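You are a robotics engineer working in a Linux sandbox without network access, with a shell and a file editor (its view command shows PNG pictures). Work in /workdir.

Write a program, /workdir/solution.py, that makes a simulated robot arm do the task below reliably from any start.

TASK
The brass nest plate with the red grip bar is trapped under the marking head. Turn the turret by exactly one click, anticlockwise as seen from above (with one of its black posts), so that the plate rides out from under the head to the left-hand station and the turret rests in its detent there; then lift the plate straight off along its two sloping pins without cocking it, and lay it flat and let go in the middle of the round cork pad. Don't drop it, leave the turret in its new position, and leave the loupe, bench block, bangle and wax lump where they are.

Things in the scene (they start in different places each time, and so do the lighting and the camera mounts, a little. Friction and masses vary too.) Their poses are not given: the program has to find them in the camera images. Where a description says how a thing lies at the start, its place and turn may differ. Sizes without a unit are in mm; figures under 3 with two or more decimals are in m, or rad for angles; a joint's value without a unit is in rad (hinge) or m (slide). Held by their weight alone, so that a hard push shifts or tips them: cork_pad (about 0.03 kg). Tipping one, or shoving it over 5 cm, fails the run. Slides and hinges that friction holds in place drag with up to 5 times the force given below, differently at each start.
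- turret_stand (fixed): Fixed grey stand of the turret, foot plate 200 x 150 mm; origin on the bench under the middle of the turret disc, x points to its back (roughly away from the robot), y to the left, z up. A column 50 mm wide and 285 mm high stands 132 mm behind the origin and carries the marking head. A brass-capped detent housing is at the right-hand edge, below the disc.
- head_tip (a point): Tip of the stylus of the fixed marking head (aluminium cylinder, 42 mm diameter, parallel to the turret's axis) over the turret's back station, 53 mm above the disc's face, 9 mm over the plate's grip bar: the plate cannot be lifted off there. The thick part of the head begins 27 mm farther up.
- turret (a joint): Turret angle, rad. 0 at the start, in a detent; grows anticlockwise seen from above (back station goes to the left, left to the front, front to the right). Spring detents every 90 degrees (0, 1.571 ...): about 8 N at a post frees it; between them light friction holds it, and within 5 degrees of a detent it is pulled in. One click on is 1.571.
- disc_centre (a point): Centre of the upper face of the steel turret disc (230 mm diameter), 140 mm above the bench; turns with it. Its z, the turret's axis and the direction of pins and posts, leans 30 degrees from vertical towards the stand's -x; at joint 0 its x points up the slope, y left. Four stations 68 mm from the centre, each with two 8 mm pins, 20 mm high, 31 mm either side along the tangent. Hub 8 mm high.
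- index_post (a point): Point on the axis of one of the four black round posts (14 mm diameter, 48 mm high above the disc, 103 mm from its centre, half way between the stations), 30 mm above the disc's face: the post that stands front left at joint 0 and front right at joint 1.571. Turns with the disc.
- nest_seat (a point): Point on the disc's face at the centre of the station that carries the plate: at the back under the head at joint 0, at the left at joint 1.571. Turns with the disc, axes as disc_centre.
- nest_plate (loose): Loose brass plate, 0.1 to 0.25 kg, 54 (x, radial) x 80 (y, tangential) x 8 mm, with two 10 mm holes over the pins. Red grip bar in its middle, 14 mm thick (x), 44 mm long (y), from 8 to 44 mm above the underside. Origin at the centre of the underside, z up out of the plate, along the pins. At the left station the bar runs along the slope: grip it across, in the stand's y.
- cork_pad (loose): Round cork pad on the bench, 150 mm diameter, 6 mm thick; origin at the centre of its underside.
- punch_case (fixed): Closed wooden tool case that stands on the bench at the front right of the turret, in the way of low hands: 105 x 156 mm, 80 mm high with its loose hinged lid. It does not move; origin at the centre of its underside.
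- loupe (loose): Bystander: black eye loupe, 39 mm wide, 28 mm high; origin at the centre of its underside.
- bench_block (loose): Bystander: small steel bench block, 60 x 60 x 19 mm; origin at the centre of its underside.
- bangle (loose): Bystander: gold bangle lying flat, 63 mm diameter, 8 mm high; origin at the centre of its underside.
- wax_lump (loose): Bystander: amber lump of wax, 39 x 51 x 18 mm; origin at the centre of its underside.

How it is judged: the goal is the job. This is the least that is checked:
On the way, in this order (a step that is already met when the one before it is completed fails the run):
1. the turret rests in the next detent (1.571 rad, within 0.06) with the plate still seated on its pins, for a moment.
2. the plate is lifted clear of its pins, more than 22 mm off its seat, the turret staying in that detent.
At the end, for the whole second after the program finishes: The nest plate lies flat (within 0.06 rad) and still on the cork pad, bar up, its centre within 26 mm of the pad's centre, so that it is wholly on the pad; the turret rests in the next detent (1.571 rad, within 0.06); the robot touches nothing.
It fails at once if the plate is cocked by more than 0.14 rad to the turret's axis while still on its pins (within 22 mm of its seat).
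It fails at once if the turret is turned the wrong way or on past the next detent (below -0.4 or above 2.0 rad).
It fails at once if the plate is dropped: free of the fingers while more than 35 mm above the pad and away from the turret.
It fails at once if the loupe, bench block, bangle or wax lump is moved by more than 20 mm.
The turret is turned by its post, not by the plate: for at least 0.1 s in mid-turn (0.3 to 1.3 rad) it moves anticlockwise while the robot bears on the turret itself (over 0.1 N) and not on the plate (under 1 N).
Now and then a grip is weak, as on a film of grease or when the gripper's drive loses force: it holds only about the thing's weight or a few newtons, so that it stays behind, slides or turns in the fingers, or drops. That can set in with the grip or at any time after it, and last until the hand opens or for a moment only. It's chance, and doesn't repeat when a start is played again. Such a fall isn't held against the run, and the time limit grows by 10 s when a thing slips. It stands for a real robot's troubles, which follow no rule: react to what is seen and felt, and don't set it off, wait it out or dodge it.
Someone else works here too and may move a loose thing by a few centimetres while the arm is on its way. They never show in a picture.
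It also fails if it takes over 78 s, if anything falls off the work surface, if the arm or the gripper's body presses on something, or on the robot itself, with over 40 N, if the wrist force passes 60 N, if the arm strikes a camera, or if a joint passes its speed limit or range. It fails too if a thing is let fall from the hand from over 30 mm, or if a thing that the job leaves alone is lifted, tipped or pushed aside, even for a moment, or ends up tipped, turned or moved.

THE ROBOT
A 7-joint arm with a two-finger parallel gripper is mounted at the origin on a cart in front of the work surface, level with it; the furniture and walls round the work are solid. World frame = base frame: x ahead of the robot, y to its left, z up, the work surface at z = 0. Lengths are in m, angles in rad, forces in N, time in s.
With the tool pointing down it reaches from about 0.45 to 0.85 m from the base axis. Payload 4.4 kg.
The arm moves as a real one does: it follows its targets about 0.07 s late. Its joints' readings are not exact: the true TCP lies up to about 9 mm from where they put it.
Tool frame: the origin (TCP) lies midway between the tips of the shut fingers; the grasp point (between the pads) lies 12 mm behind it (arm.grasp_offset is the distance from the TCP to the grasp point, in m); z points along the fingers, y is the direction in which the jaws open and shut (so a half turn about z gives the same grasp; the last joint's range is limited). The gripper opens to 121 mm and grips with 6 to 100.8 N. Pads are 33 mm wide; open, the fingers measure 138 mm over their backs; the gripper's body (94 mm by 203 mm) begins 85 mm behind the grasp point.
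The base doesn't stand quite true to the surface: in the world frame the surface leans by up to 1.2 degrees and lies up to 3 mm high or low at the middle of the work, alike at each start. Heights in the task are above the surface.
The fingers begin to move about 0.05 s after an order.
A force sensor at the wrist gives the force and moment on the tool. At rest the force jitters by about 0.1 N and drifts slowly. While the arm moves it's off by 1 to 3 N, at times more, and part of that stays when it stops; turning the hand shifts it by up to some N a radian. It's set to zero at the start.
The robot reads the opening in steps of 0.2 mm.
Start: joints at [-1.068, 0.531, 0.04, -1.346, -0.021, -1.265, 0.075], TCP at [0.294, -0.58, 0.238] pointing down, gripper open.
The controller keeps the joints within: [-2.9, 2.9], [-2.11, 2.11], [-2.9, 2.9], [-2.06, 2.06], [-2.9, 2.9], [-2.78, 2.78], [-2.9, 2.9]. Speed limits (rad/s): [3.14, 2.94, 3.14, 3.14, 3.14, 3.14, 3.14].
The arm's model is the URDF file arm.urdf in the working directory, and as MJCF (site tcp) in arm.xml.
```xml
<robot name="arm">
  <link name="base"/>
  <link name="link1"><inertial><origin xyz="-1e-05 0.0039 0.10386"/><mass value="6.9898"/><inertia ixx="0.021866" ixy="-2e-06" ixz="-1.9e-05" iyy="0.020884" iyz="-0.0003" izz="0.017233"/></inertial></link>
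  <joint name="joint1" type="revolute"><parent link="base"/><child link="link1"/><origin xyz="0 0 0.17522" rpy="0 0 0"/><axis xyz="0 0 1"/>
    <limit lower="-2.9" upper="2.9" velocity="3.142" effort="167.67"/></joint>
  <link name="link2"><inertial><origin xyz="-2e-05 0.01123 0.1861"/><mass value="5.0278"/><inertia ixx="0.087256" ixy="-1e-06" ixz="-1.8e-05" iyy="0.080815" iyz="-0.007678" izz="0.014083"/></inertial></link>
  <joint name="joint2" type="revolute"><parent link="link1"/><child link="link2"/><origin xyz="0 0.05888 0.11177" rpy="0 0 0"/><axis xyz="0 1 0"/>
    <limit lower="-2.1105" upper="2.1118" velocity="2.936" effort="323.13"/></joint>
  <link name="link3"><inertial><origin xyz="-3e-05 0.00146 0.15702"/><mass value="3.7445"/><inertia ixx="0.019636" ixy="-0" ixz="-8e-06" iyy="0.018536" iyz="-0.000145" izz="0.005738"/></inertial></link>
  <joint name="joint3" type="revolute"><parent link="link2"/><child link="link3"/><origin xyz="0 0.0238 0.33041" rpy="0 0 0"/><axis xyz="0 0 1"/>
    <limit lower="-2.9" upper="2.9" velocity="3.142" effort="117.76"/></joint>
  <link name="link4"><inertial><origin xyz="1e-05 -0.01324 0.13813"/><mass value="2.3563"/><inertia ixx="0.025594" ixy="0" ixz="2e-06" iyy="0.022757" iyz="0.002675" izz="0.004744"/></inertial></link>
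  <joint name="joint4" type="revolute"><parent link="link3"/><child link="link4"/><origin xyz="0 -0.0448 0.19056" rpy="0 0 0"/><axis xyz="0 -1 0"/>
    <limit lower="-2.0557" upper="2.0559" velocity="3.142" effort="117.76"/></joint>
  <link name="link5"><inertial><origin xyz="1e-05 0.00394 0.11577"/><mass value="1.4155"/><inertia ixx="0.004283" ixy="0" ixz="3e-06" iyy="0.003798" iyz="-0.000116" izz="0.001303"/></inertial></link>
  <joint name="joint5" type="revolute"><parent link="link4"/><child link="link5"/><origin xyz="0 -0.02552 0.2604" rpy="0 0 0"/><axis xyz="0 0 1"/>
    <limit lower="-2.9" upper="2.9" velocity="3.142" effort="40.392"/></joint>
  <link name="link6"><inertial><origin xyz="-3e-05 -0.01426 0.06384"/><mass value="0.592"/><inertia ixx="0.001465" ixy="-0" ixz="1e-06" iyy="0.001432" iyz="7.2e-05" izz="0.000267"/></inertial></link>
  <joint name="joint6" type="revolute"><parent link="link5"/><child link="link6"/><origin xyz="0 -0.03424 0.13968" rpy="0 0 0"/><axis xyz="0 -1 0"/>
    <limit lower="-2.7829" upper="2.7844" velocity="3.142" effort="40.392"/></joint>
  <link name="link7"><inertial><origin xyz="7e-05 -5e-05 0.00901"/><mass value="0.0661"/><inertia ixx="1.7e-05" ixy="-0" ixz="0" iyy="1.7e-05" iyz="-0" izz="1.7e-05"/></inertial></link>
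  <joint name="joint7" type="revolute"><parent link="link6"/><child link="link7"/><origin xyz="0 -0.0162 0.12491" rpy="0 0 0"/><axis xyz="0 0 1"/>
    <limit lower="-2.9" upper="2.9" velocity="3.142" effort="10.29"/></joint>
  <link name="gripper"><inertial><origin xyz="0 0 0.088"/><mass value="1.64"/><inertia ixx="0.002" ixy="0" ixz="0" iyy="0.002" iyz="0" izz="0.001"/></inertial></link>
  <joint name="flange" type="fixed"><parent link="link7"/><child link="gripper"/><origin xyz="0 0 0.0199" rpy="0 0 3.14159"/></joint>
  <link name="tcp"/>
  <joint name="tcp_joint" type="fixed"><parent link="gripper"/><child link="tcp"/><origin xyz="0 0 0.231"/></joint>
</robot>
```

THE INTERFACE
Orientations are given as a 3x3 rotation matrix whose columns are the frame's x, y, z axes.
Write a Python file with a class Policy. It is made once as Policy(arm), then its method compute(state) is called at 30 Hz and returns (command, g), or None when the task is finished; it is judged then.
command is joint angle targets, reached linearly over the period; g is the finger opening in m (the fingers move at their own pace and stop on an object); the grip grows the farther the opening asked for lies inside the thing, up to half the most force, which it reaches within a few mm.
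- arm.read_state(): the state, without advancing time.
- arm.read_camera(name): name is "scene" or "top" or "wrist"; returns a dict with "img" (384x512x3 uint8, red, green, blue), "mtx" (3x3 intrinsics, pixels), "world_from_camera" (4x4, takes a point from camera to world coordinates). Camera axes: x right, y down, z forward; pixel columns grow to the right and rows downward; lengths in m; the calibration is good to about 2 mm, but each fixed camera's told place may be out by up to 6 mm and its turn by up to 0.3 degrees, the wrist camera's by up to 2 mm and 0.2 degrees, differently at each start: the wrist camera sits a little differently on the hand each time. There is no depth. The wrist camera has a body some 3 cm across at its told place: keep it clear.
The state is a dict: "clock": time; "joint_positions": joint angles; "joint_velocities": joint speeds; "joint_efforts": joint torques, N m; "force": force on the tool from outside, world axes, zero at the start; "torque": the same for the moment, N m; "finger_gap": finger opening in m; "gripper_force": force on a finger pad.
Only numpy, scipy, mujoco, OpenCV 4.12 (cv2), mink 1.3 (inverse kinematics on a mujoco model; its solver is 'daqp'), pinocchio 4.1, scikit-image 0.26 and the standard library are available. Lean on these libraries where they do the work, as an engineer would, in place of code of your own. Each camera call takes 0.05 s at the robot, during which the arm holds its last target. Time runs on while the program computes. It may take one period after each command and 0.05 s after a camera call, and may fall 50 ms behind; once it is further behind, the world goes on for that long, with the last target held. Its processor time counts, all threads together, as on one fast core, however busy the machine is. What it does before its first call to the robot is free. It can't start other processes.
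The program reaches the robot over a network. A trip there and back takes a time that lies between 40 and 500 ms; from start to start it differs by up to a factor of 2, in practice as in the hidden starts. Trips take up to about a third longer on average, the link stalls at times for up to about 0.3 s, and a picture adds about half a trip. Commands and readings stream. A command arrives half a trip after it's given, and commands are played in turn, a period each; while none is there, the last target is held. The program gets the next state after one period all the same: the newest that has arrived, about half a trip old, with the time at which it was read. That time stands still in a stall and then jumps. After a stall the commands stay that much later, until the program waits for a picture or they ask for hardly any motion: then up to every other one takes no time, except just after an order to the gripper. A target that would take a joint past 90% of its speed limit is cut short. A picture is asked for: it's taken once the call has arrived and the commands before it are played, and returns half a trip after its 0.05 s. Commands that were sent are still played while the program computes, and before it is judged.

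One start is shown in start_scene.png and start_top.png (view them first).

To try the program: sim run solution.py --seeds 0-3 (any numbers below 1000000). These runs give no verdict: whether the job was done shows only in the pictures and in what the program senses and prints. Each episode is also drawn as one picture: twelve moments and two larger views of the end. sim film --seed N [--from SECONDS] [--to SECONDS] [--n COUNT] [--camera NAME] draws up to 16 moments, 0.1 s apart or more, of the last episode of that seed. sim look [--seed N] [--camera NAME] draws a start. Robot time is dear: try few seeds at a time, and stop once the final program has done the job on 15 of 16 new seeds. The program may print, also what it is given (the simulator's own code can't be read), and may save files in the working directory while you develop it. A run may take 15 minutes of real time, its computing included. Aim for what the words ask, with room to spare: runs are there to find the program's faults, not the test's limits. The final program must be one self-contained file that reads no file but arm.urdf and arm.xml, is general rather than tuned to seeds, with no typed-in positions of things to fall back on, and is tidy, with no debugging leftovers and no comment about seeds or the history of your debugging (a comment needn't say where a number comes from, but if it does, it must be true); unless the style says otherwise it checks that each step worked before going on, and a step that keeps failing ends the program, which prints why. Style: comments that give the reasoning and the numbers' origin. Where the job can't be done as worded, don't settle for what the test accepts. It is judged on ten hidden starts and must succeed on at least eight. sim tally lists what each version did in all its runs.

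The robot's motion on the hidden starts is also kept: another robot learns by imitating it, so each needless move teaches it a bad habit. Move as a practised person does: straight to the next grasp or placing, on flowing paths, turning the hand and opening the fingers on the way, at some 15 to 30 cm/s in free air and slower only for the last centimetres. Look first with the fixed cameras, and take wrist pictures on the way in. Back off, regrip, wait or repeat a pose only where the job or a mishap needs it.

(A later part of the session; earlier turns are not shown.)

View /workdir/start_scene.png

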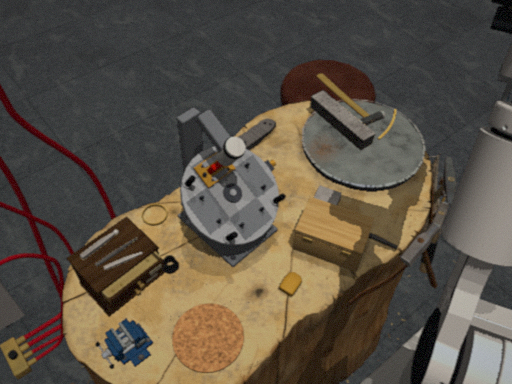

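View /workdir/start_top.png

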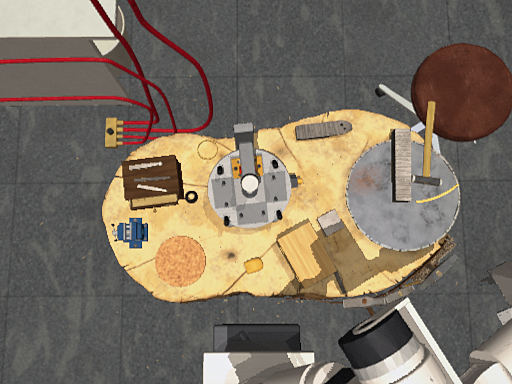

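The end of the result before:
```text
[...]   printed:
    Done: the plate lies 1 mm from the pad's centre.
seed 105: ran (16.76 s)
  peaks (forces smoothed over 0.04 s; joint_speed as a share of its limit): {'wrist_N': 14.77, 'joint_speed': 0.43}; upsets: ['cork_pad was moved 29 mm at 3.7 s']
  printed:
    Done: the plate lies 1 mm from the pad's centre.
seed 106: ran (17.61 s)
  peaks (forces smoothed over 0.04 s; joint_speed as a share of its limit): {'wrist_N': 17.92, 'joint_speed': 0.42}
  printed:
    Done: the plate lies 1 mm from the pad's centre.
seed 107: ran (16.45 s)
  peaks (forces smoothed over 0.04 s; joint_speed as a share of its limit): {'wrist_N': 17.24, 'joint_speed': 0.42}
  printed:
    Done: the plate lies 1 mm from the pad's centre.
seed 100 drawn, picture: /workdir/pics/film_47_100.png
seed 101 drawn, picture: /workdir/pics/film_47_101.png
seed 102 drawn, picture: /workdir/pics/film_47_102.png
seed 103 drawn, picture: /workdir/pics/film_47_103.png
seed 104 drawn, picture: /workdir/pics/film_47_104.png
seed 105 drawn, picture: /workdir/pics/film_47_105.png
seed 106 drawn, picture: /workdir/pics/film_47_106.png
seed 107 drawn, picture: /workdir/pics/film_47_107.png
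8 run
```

```bash
cd /workdir; sim film --seed 102 --from 9.4 --to 13.2 --n 16 --camera wrist; sim film --seed 103 --from 9.4 --to 13.2 --n 16 --camera wrist
```

View /workdir/pics/film_47_102.png

```text
picture: /workdir/pics/part_1_102.png
picture: /workdir/pics/part_2_103.png
```

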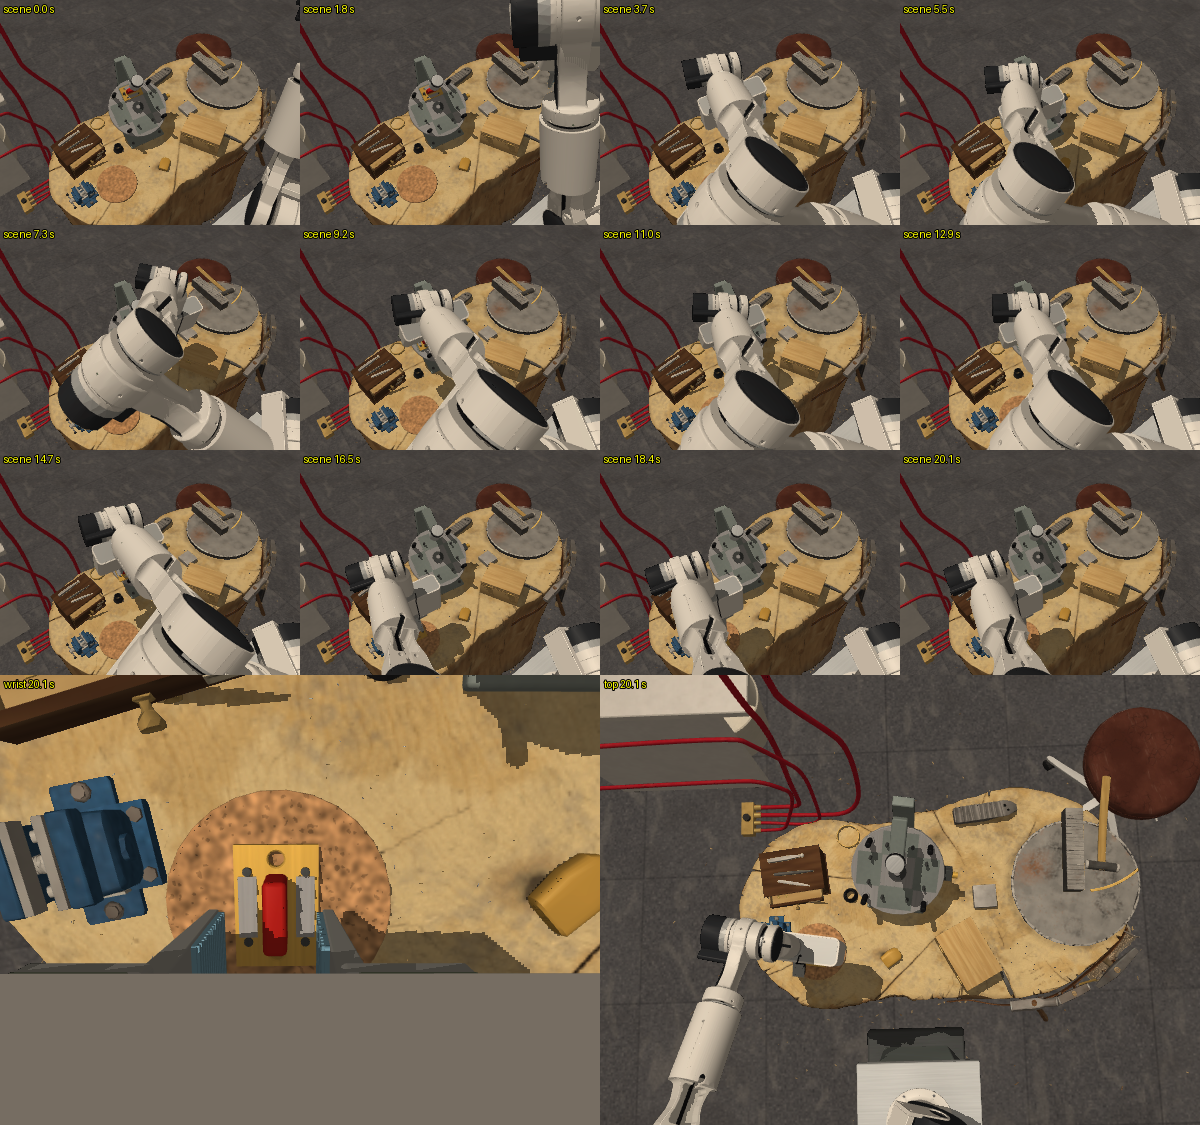

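View /workdir/pics/part_1_102.png

View /workdir/pics/part_2_103.png

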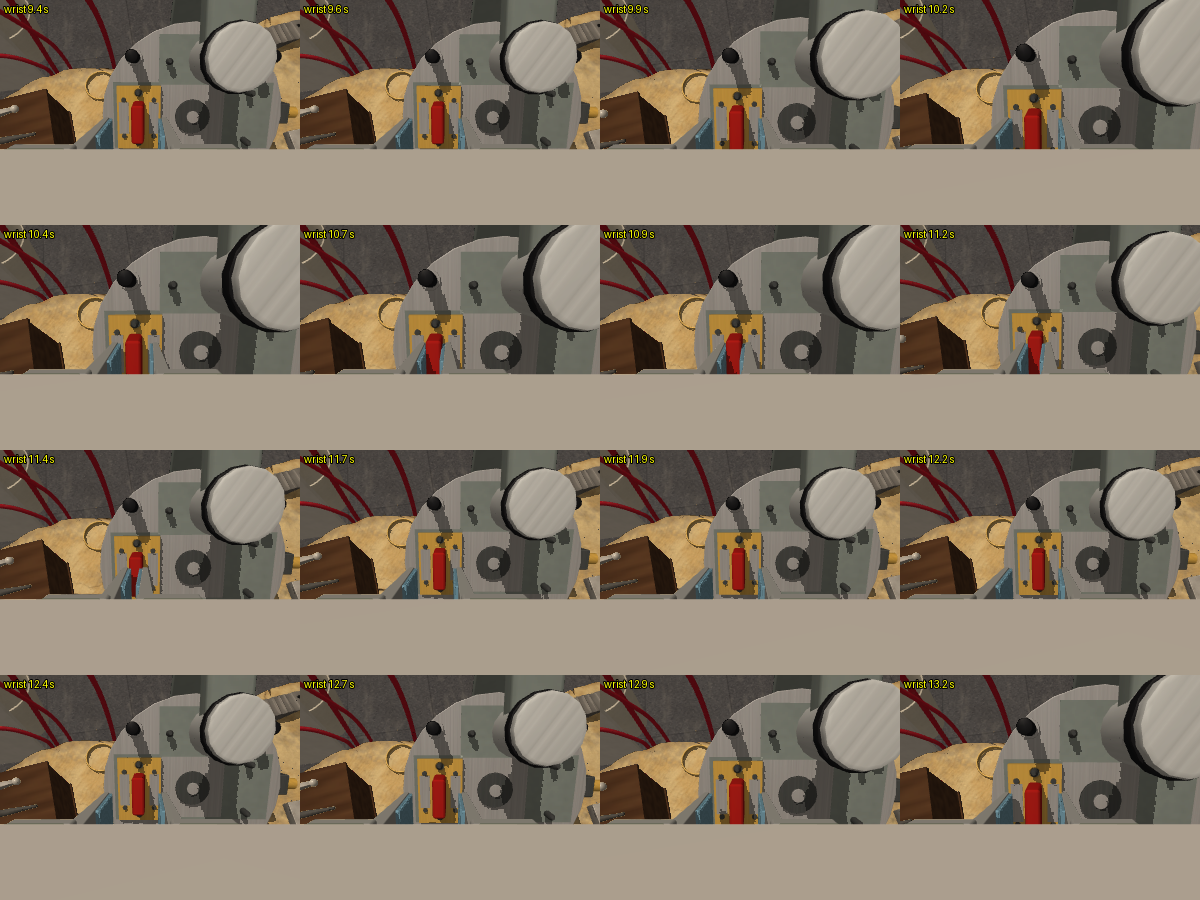

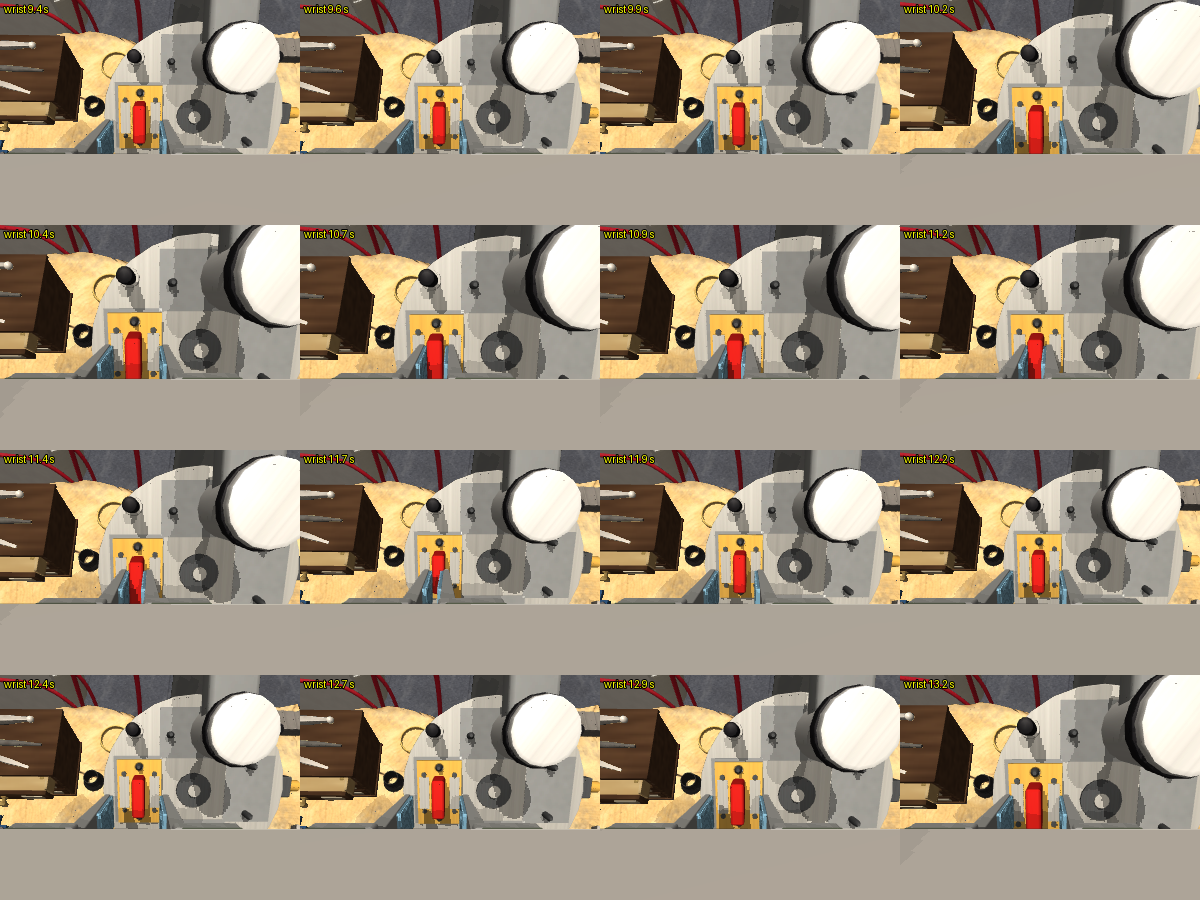

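```bash
cd /workdir; sim run solution.py --seeds 108-115; sim tally solution.py; python3 - <<'E'
import cv2,glob,numpy as np
r=[cv2.resize(cv2.imread(sorted(glob.glob(f'pics/film_*_{s}.png'))[-1])[675:],(640,240),interpolation=cv2.INTER_AREA) for s in range(100,116)]
r+=[r[0]*0]*2
cv2.imwrite('v.png',np.vstack([np.hstack(r[i:i+3]) for i in range(0,18,3)]))
E
sed -n '1,/^class View/p' solution.py
```

View /workdir/v.png

```text
seed 108: ran (17.21 s)
  peaks (forces smoothed over 0.04 s; joint_speed as a share of its limit): {'wrist_N': 12.83, 'joint_speed': 0.44}; upsets: ['cork_pad was moved 27 mm at 3.1 s']
  printed:
    Done: the plate lies 1 mm from the pad's centre.
seed 109: ran (17.68 s)
  peaks (forces smoothed over 0.04 s; joint_speed as a share of its limit): {'wrist_N': 18.05, 'joint_speed': 0.35}
  printed:
    Done: the plate lies 1 mm from the pad's centre.
seed 110: ran (17.13 s)
  peaks (forces smoothed over 0.04 s; joint_speed as a share of its limit): {'wrist_N': 16.55, 'joint_speed': 0.39}
  printed:
    Done: the plate lies 1 mm from the pad's centre.
seed 111: ran (17.28 s)
  peaks (forces smoothed over 0.04 s; joint_speed as a share of its limit): {'wrist_N': 19.44, 'joint_speed': 0.46}
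  printed:
    Done: the plate lies 1 mm from the pad's centre.
seed 112: ran (16.82 s)
  peaks (forces smoothed over 0.04 s; joint_speed as a share of its limit): {'wrist_N': 15.51, 'joint_speed': 0.43}
  printed:
    Done: the plate lies 1 mm from the pad's centre.
seed 113: ran (16.59 s)
  peaks (forces smoothed over 0.04 s; joint_speed as a share of its limit): {'wrist_N': 17.95, 'joint_speed': 0.42}
  printed:
    Done: the plate lies 1 mm from the pad's centre.
seed 114: ran (17.11 s)
  peaks (forces smoothed over 0.04 s; joint_speed as a share of its limit): {'wrist_N': 18.48, 'joint_speed': 0.41}
  printed:
    Done: the plate lies 1 mm from the pad's centre.
seed 115: ran (16.14 s)
  peaks (forces smoothed over 0.04 s; joint_speed as a share of its limit): {'wrist_N': 15.49, 'joint_speed': 0.44}
  printed:
    Done: the plate lies 2 mm from the pad's centre.
seed 108 drawn, picture: /workdir/pics/film_55_108.png
seed 109 drawn, picture: /workdir/pics/film_55_109.png
seed 110 drawn, picture: /workdir/pics/film_55_110.png
seed 111 drawn, picture: /workdir/pics/film_55_111.png
seed 112 drawn, picture: /workdir/pics/film_55_112.png
seed 113 drawn, picture: /workdir/pics/film_55_113.png
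seed 114 drawn, picture: /workdir/pics/film_55_114.png
seed 115 drawn, picture: /workdir/pics/film_55_115.png
8 run
version 1, probe.py: 8 runs, on seeds 0-7; peak wrist force 0 N, highest fall 0 mm, largest shift of a thing to be left alone 0 mm
version 2, probe2.py: 4 runs, on seeds 0-3; peak wrist force 47 N, highest fall 0 mm, largest shift of a thing to be left alone 0 mm
version 3, wrap.py: 2 runs, on seeds 0-1; peak wrist force 20 N, highest fall 0 mm, largest shift of a thing to be left alone 0 mm
version 4, w2.py: 4 runs, on seeds 0-3; peak wrist force 17 N, highest fall 5 mm, largest shift of a thing to be left alone 0 mm
version 5, wrap.py: 8 runs, on seeds 4-11; peak wrist force 20 N, highest fall 0 mm, largest shift of a thing to be left alone 0 mm
version 6, tA.py: 1 runs, on seeds 20; peak wrist force 18 N, highest fall 0 mm, largest shift of a thing to be left alone 0 mm
version 7, tB.py: 1 runs, on seeds 21; peak wrist force 61 N, highest fall 0 mm, largest shift of a thing to be left alone 0 mm
version 8, tC.py: 11 runs, on seeds 22-27; peak wrist force 61 N, highest fall 65 mm, largest shift of a thing to be left alone 0 mm
version 9, solution.py as it stands: 16 runs, on seeds 100-115; peak wrist force 20 N, highest fall 0 mm, largest shift of a thing to be left alone 0 mm
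"""Index the turret one click by its post, lift the nest plate off its pins, lay it on the cork pad.

The top camera finds the turret and the pad to a centimetre or two. Just short of each contact
a wrist picture is fitted with the outlines of the known shapes. That gives the thing's pose in
the frame of the joint readings, so the readings' error drops out of the last few centimetres.
The job is one generator that yields a command per period. Poses are 4x4 matrices, in m and rad.
"""
import cv2
import mink
import mujoco
import numpy as np
from scipy.optimize import least_squares

cv2.setNumThreads(1)            # all threads count against the clock, so more bring nothing

# ---- Sizes, from the task description unless noted ----
PERIOD = 1 / 30
SLOPE = np.radians(30)
CLICK = np.pi / 2
DISC_HEIGHT, DISC_RADIUS = 0.140, 0.115
POST_CIRCLE, POST_WIDTH, POST_HEIGHT = 0.103, 0.014, 0.048
INDEX_POST = np.radians(135)    # bearing on the disc of the post that starts front left
STATION = 0.068
BAR_WIDTH = 0.014
PAD_RADIUS, PAD_HEIGHT = 0.075, 0.006
CHEST_HEIGHT = 0.125            # not in the task; measured with the two fixed cameras

# ---- Choices of motion ----
FAST, BRISK, NEAR = 0.28, 0.22, 0.12    # m/s: long reach, short hop, last 5 cm
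TURN_RATE = 1.0                 # rad/s of the hand
HOVER = 0.05                    # wrist pictures are taken this far short of a contact
OPEN = 0.045                    # 15 mm spare on either side of post or bar
# The work is so near that the elbow would fold past its limit with the hand leaning back.
# Joint 3 at -1.1 swings the elbow to the left, which by the arm model unfolds it some 0.3 rad.
SWIVEL = -1.1
# On the post an upright hand would touch the marking head, and one leaning the full 30 degrees
# is out of the elbow's range; half way between clears both.
POST_LEAN = np.radians(14)
POST_GRIP_HEIGHT = 0.034        # keeps the fingertips above the 20 mm pins
POST_SQUEEZE = 0.0006           # about 15 N: light, as the post must spin between the pads
BAR_SQUEEZE = 0.006             # the full 50 N, and an empty hand shows plainly in the gap
FIRM = 25.0                     # N on a pad; half of that full grip
# The bar is gripped nearly over the centre of mass, so that the plate has no reason to turn in
# the fingers; the 3 mm down the slope are extra room between the hand and the marking head.
BAR_GRIP = (0.0, 0.003, 0.032)
LIFT = 0.062                    # takes the plate over the 48 mm posts
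FORCE_LIMIT = 30.0              # N; well over what the job needs, under the 40 and 60 N allowed
TRIES = 4


class Failed(Exception):
    """The job cannot go on; the message says why."""


# ------------------------------------------------------------------ geometry

def pose(position=(0, 0, 0), rotvec=(0, 0, 0)):
    T = np.eye(4)
    T[:3, :3] = cv2.Rodrigues(np.array(rotvec, float))[0]
    T[:3, 3] = position
    return T


def rotvec_of(T):
    return mink.SO3.from_matrix(T[:3, :3]).log()


def spin(angle):
    return pose(rotvec=(0, 0, angle))


def up(height):
    return pose((0, 0, height))


def apply(T, points):
    return np.asarray(points) @ T[:3, :3].T + T[:3, 3]


def ring(x, y, radius, z, sides=20):
    a = np.linspace(0, 2 * np.pi, sides, endpoint=False)
    return np.c_[x + radius * np.cos(a), y + radius * np.sin(a), np.full(sides, z)]


def peg(x, y, radius, bottom, top, rounding, sides=20):
    """Corner points of an upright cylinder with a rounded top edge."""
    profile = ((0, bottom), (0, top - rounding), (0.3 * rounding, top - 0.3 * rounding), (rounding, top))
    return np.vstack([ring(x, y, radius - inset, z, sides) for inset, z in profile])


def box(xs, ys, zs):
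    return np.array([(x, y, z) for x in xs for y in ys for z in zs])


def disc_pose(x, y, yaw):
    return pose((x, y, DISC_HEIGHT), (0, 0, yaw)) @ pose(rotvec=(0, -SLOPE, 0))


# Convex solids, as corner points in the frame of the disc or the plate. Main sizes are the
# task's; the roundings, the hub's radius and the head's top were measured in pictures, where
# blur also makes the dark parts look 0.3 mm, the red bar 0.6 mm and the pad 1 mm thinner all round.
POSTS = [apply(spin((k + 0.5) * CLICK), peg(POST_CIRCLE, 0, 0.0067, 0.004, POST_HEIGHT, 0.003)) for k in range(4)]
BARE_PINS = [apply(spin(k * CLICK), peg(STATION, y, 0.0037, 0, 0.020, 0.0035))
             for k in (1, 2, 3) for y in (-0.031, 0.031)]
DARK_PARTS = POSTS + BARE_PINS + [peg(0, 0, 0.0216, 0, 0.008, 0.0025, 32)]
HEAD = np.vstack([ring(STATION, 0, 0.023, z) for z in (0.080, 0.100, 0.120, 0.141)])
BAR = np.vstack([box((-0.0065, 0.0065), (-0.0195, 0.0195), (0.008, 0.042)),
                 box((-0.0045, 0.0045), (-0.0213, 0.0213), (0.008, 0.042)),
                 box((-0.0045, 0.0045), (-0.0195, 0.0195), (0.0435,))])
PLATE = box((-0.027, 0.027), (-0.040, 0.040), (0, 0.008))
PAD = peg(0, 0, PAD_RADIUS - 0.001, 0, PAD_HEIGHT, 0, 64)
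SEAT = pose((STATION, 0, 0))
DOWN = np.diag([1.0, -1.0, -1.0, 1.0])      # tool along a frame's -z, camera on its +x side
# The gripper's body in the tool frame, 94 x 203 mm. In the pictures it is off centre: it stands
# out some 33 mm on the camera's side, and a fitting some 60 mm on the other.
BODY = np.array([(-0.062, -0.1015, -0.25), (0.035, 0.1015, -0.097)])


def body_clearance(tool, disc):
    """Least distance from the gripper's body to the disc's rim, the posts and the head."""
    points = np.vstack([HEAD, ring(0, 0, DISC_RADIUS, 0, 60)] + POSTS)
    local = apply(np.linalg.inv(tool) @ disc, points)
    return np.linalg.norm(local - np.clip(local, *BODY), axis=1).min()


def smooth_path(start, legs, blend):
    """Tool poses, one per period, along straight legs given as (end pose, speed).

    Filtering the constant-speed polyline with a window `blend` seconds long rounds the corners
    and ramps the speed in one go; away from the corners the legs stay exactly straight.
    """
    turn = start.copy()
    turn[:3, 3] = 0
    knots = np.array([np.r_[T[:3, 3], rotvec_of(T @ turn.T)] for T in [start] + [T for T, _ in legs]])
    steps = np.diff(knots, axis=0)
    durations = np.maximum(np.linalg.norm(steps[:, :3], axis=1) / [speed for _, speed in legs],
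                           np.linalg.norm(steps[:, 3:], axis=1) / TURN_RATE)
    times = np.r_[0, np.cumsum(durations + 1e-6)]
    window = np.hanning(round(blend / PERIOD) + 2)[1:-1]
    ticks = np.arange(2 - len(window), np.ceil(times[-1] / PERIOD) + len(window)) * PERIOD
    rows = np.transpose([np.convolve(np.interp(ticks, times, k), window / window.sum(), "valid") for k in knots.T])
    return [pose(row[:3], row[3:]) @ turn for row in rows]


# ------------------------------------------------------------------ vision

class View:
```

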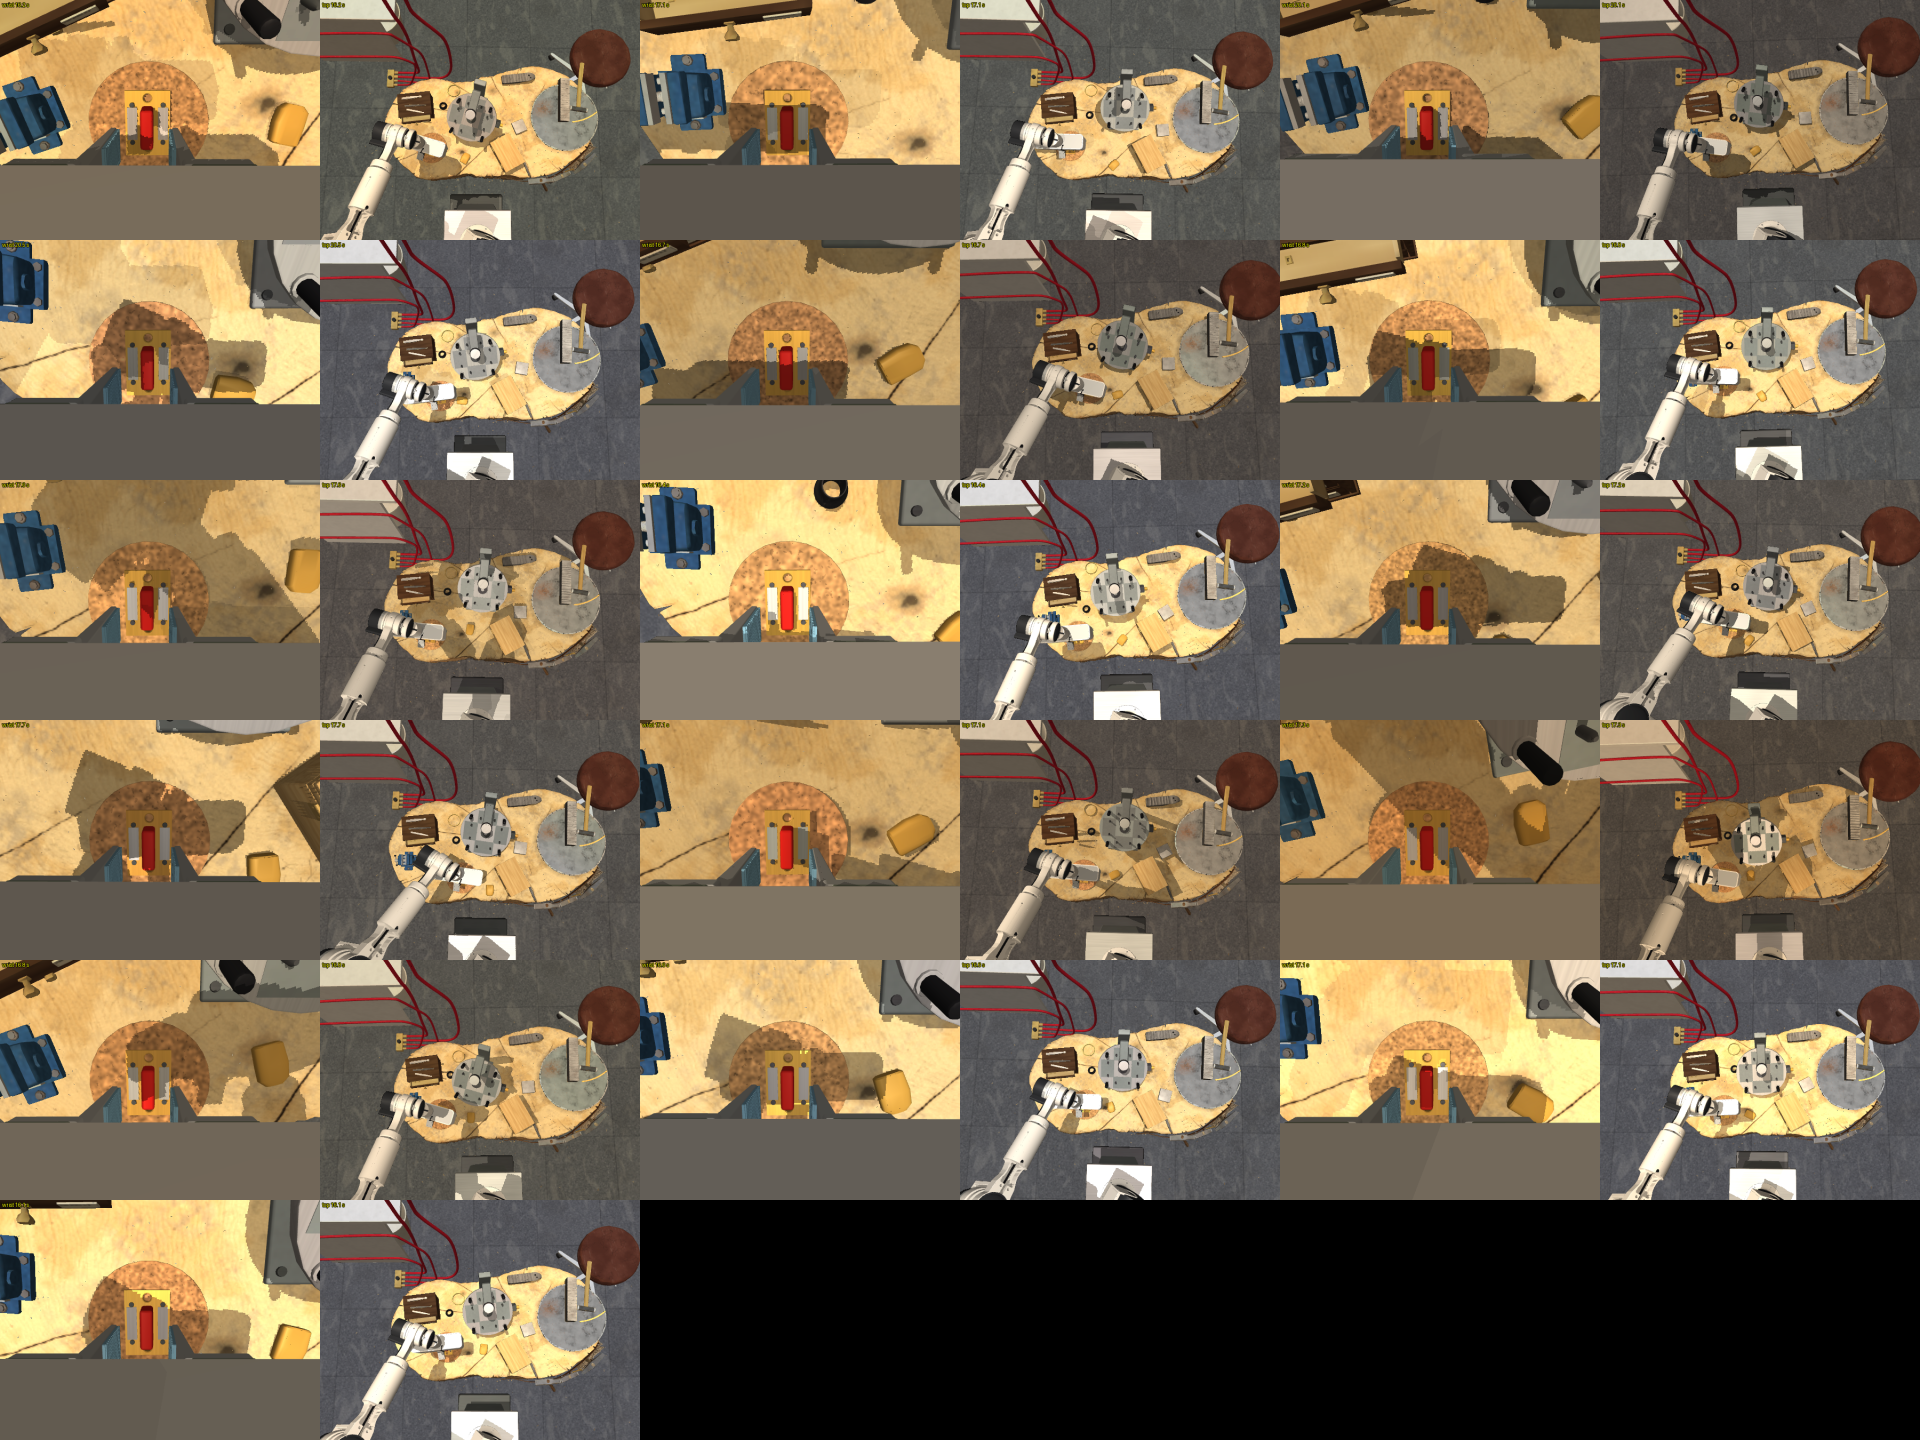

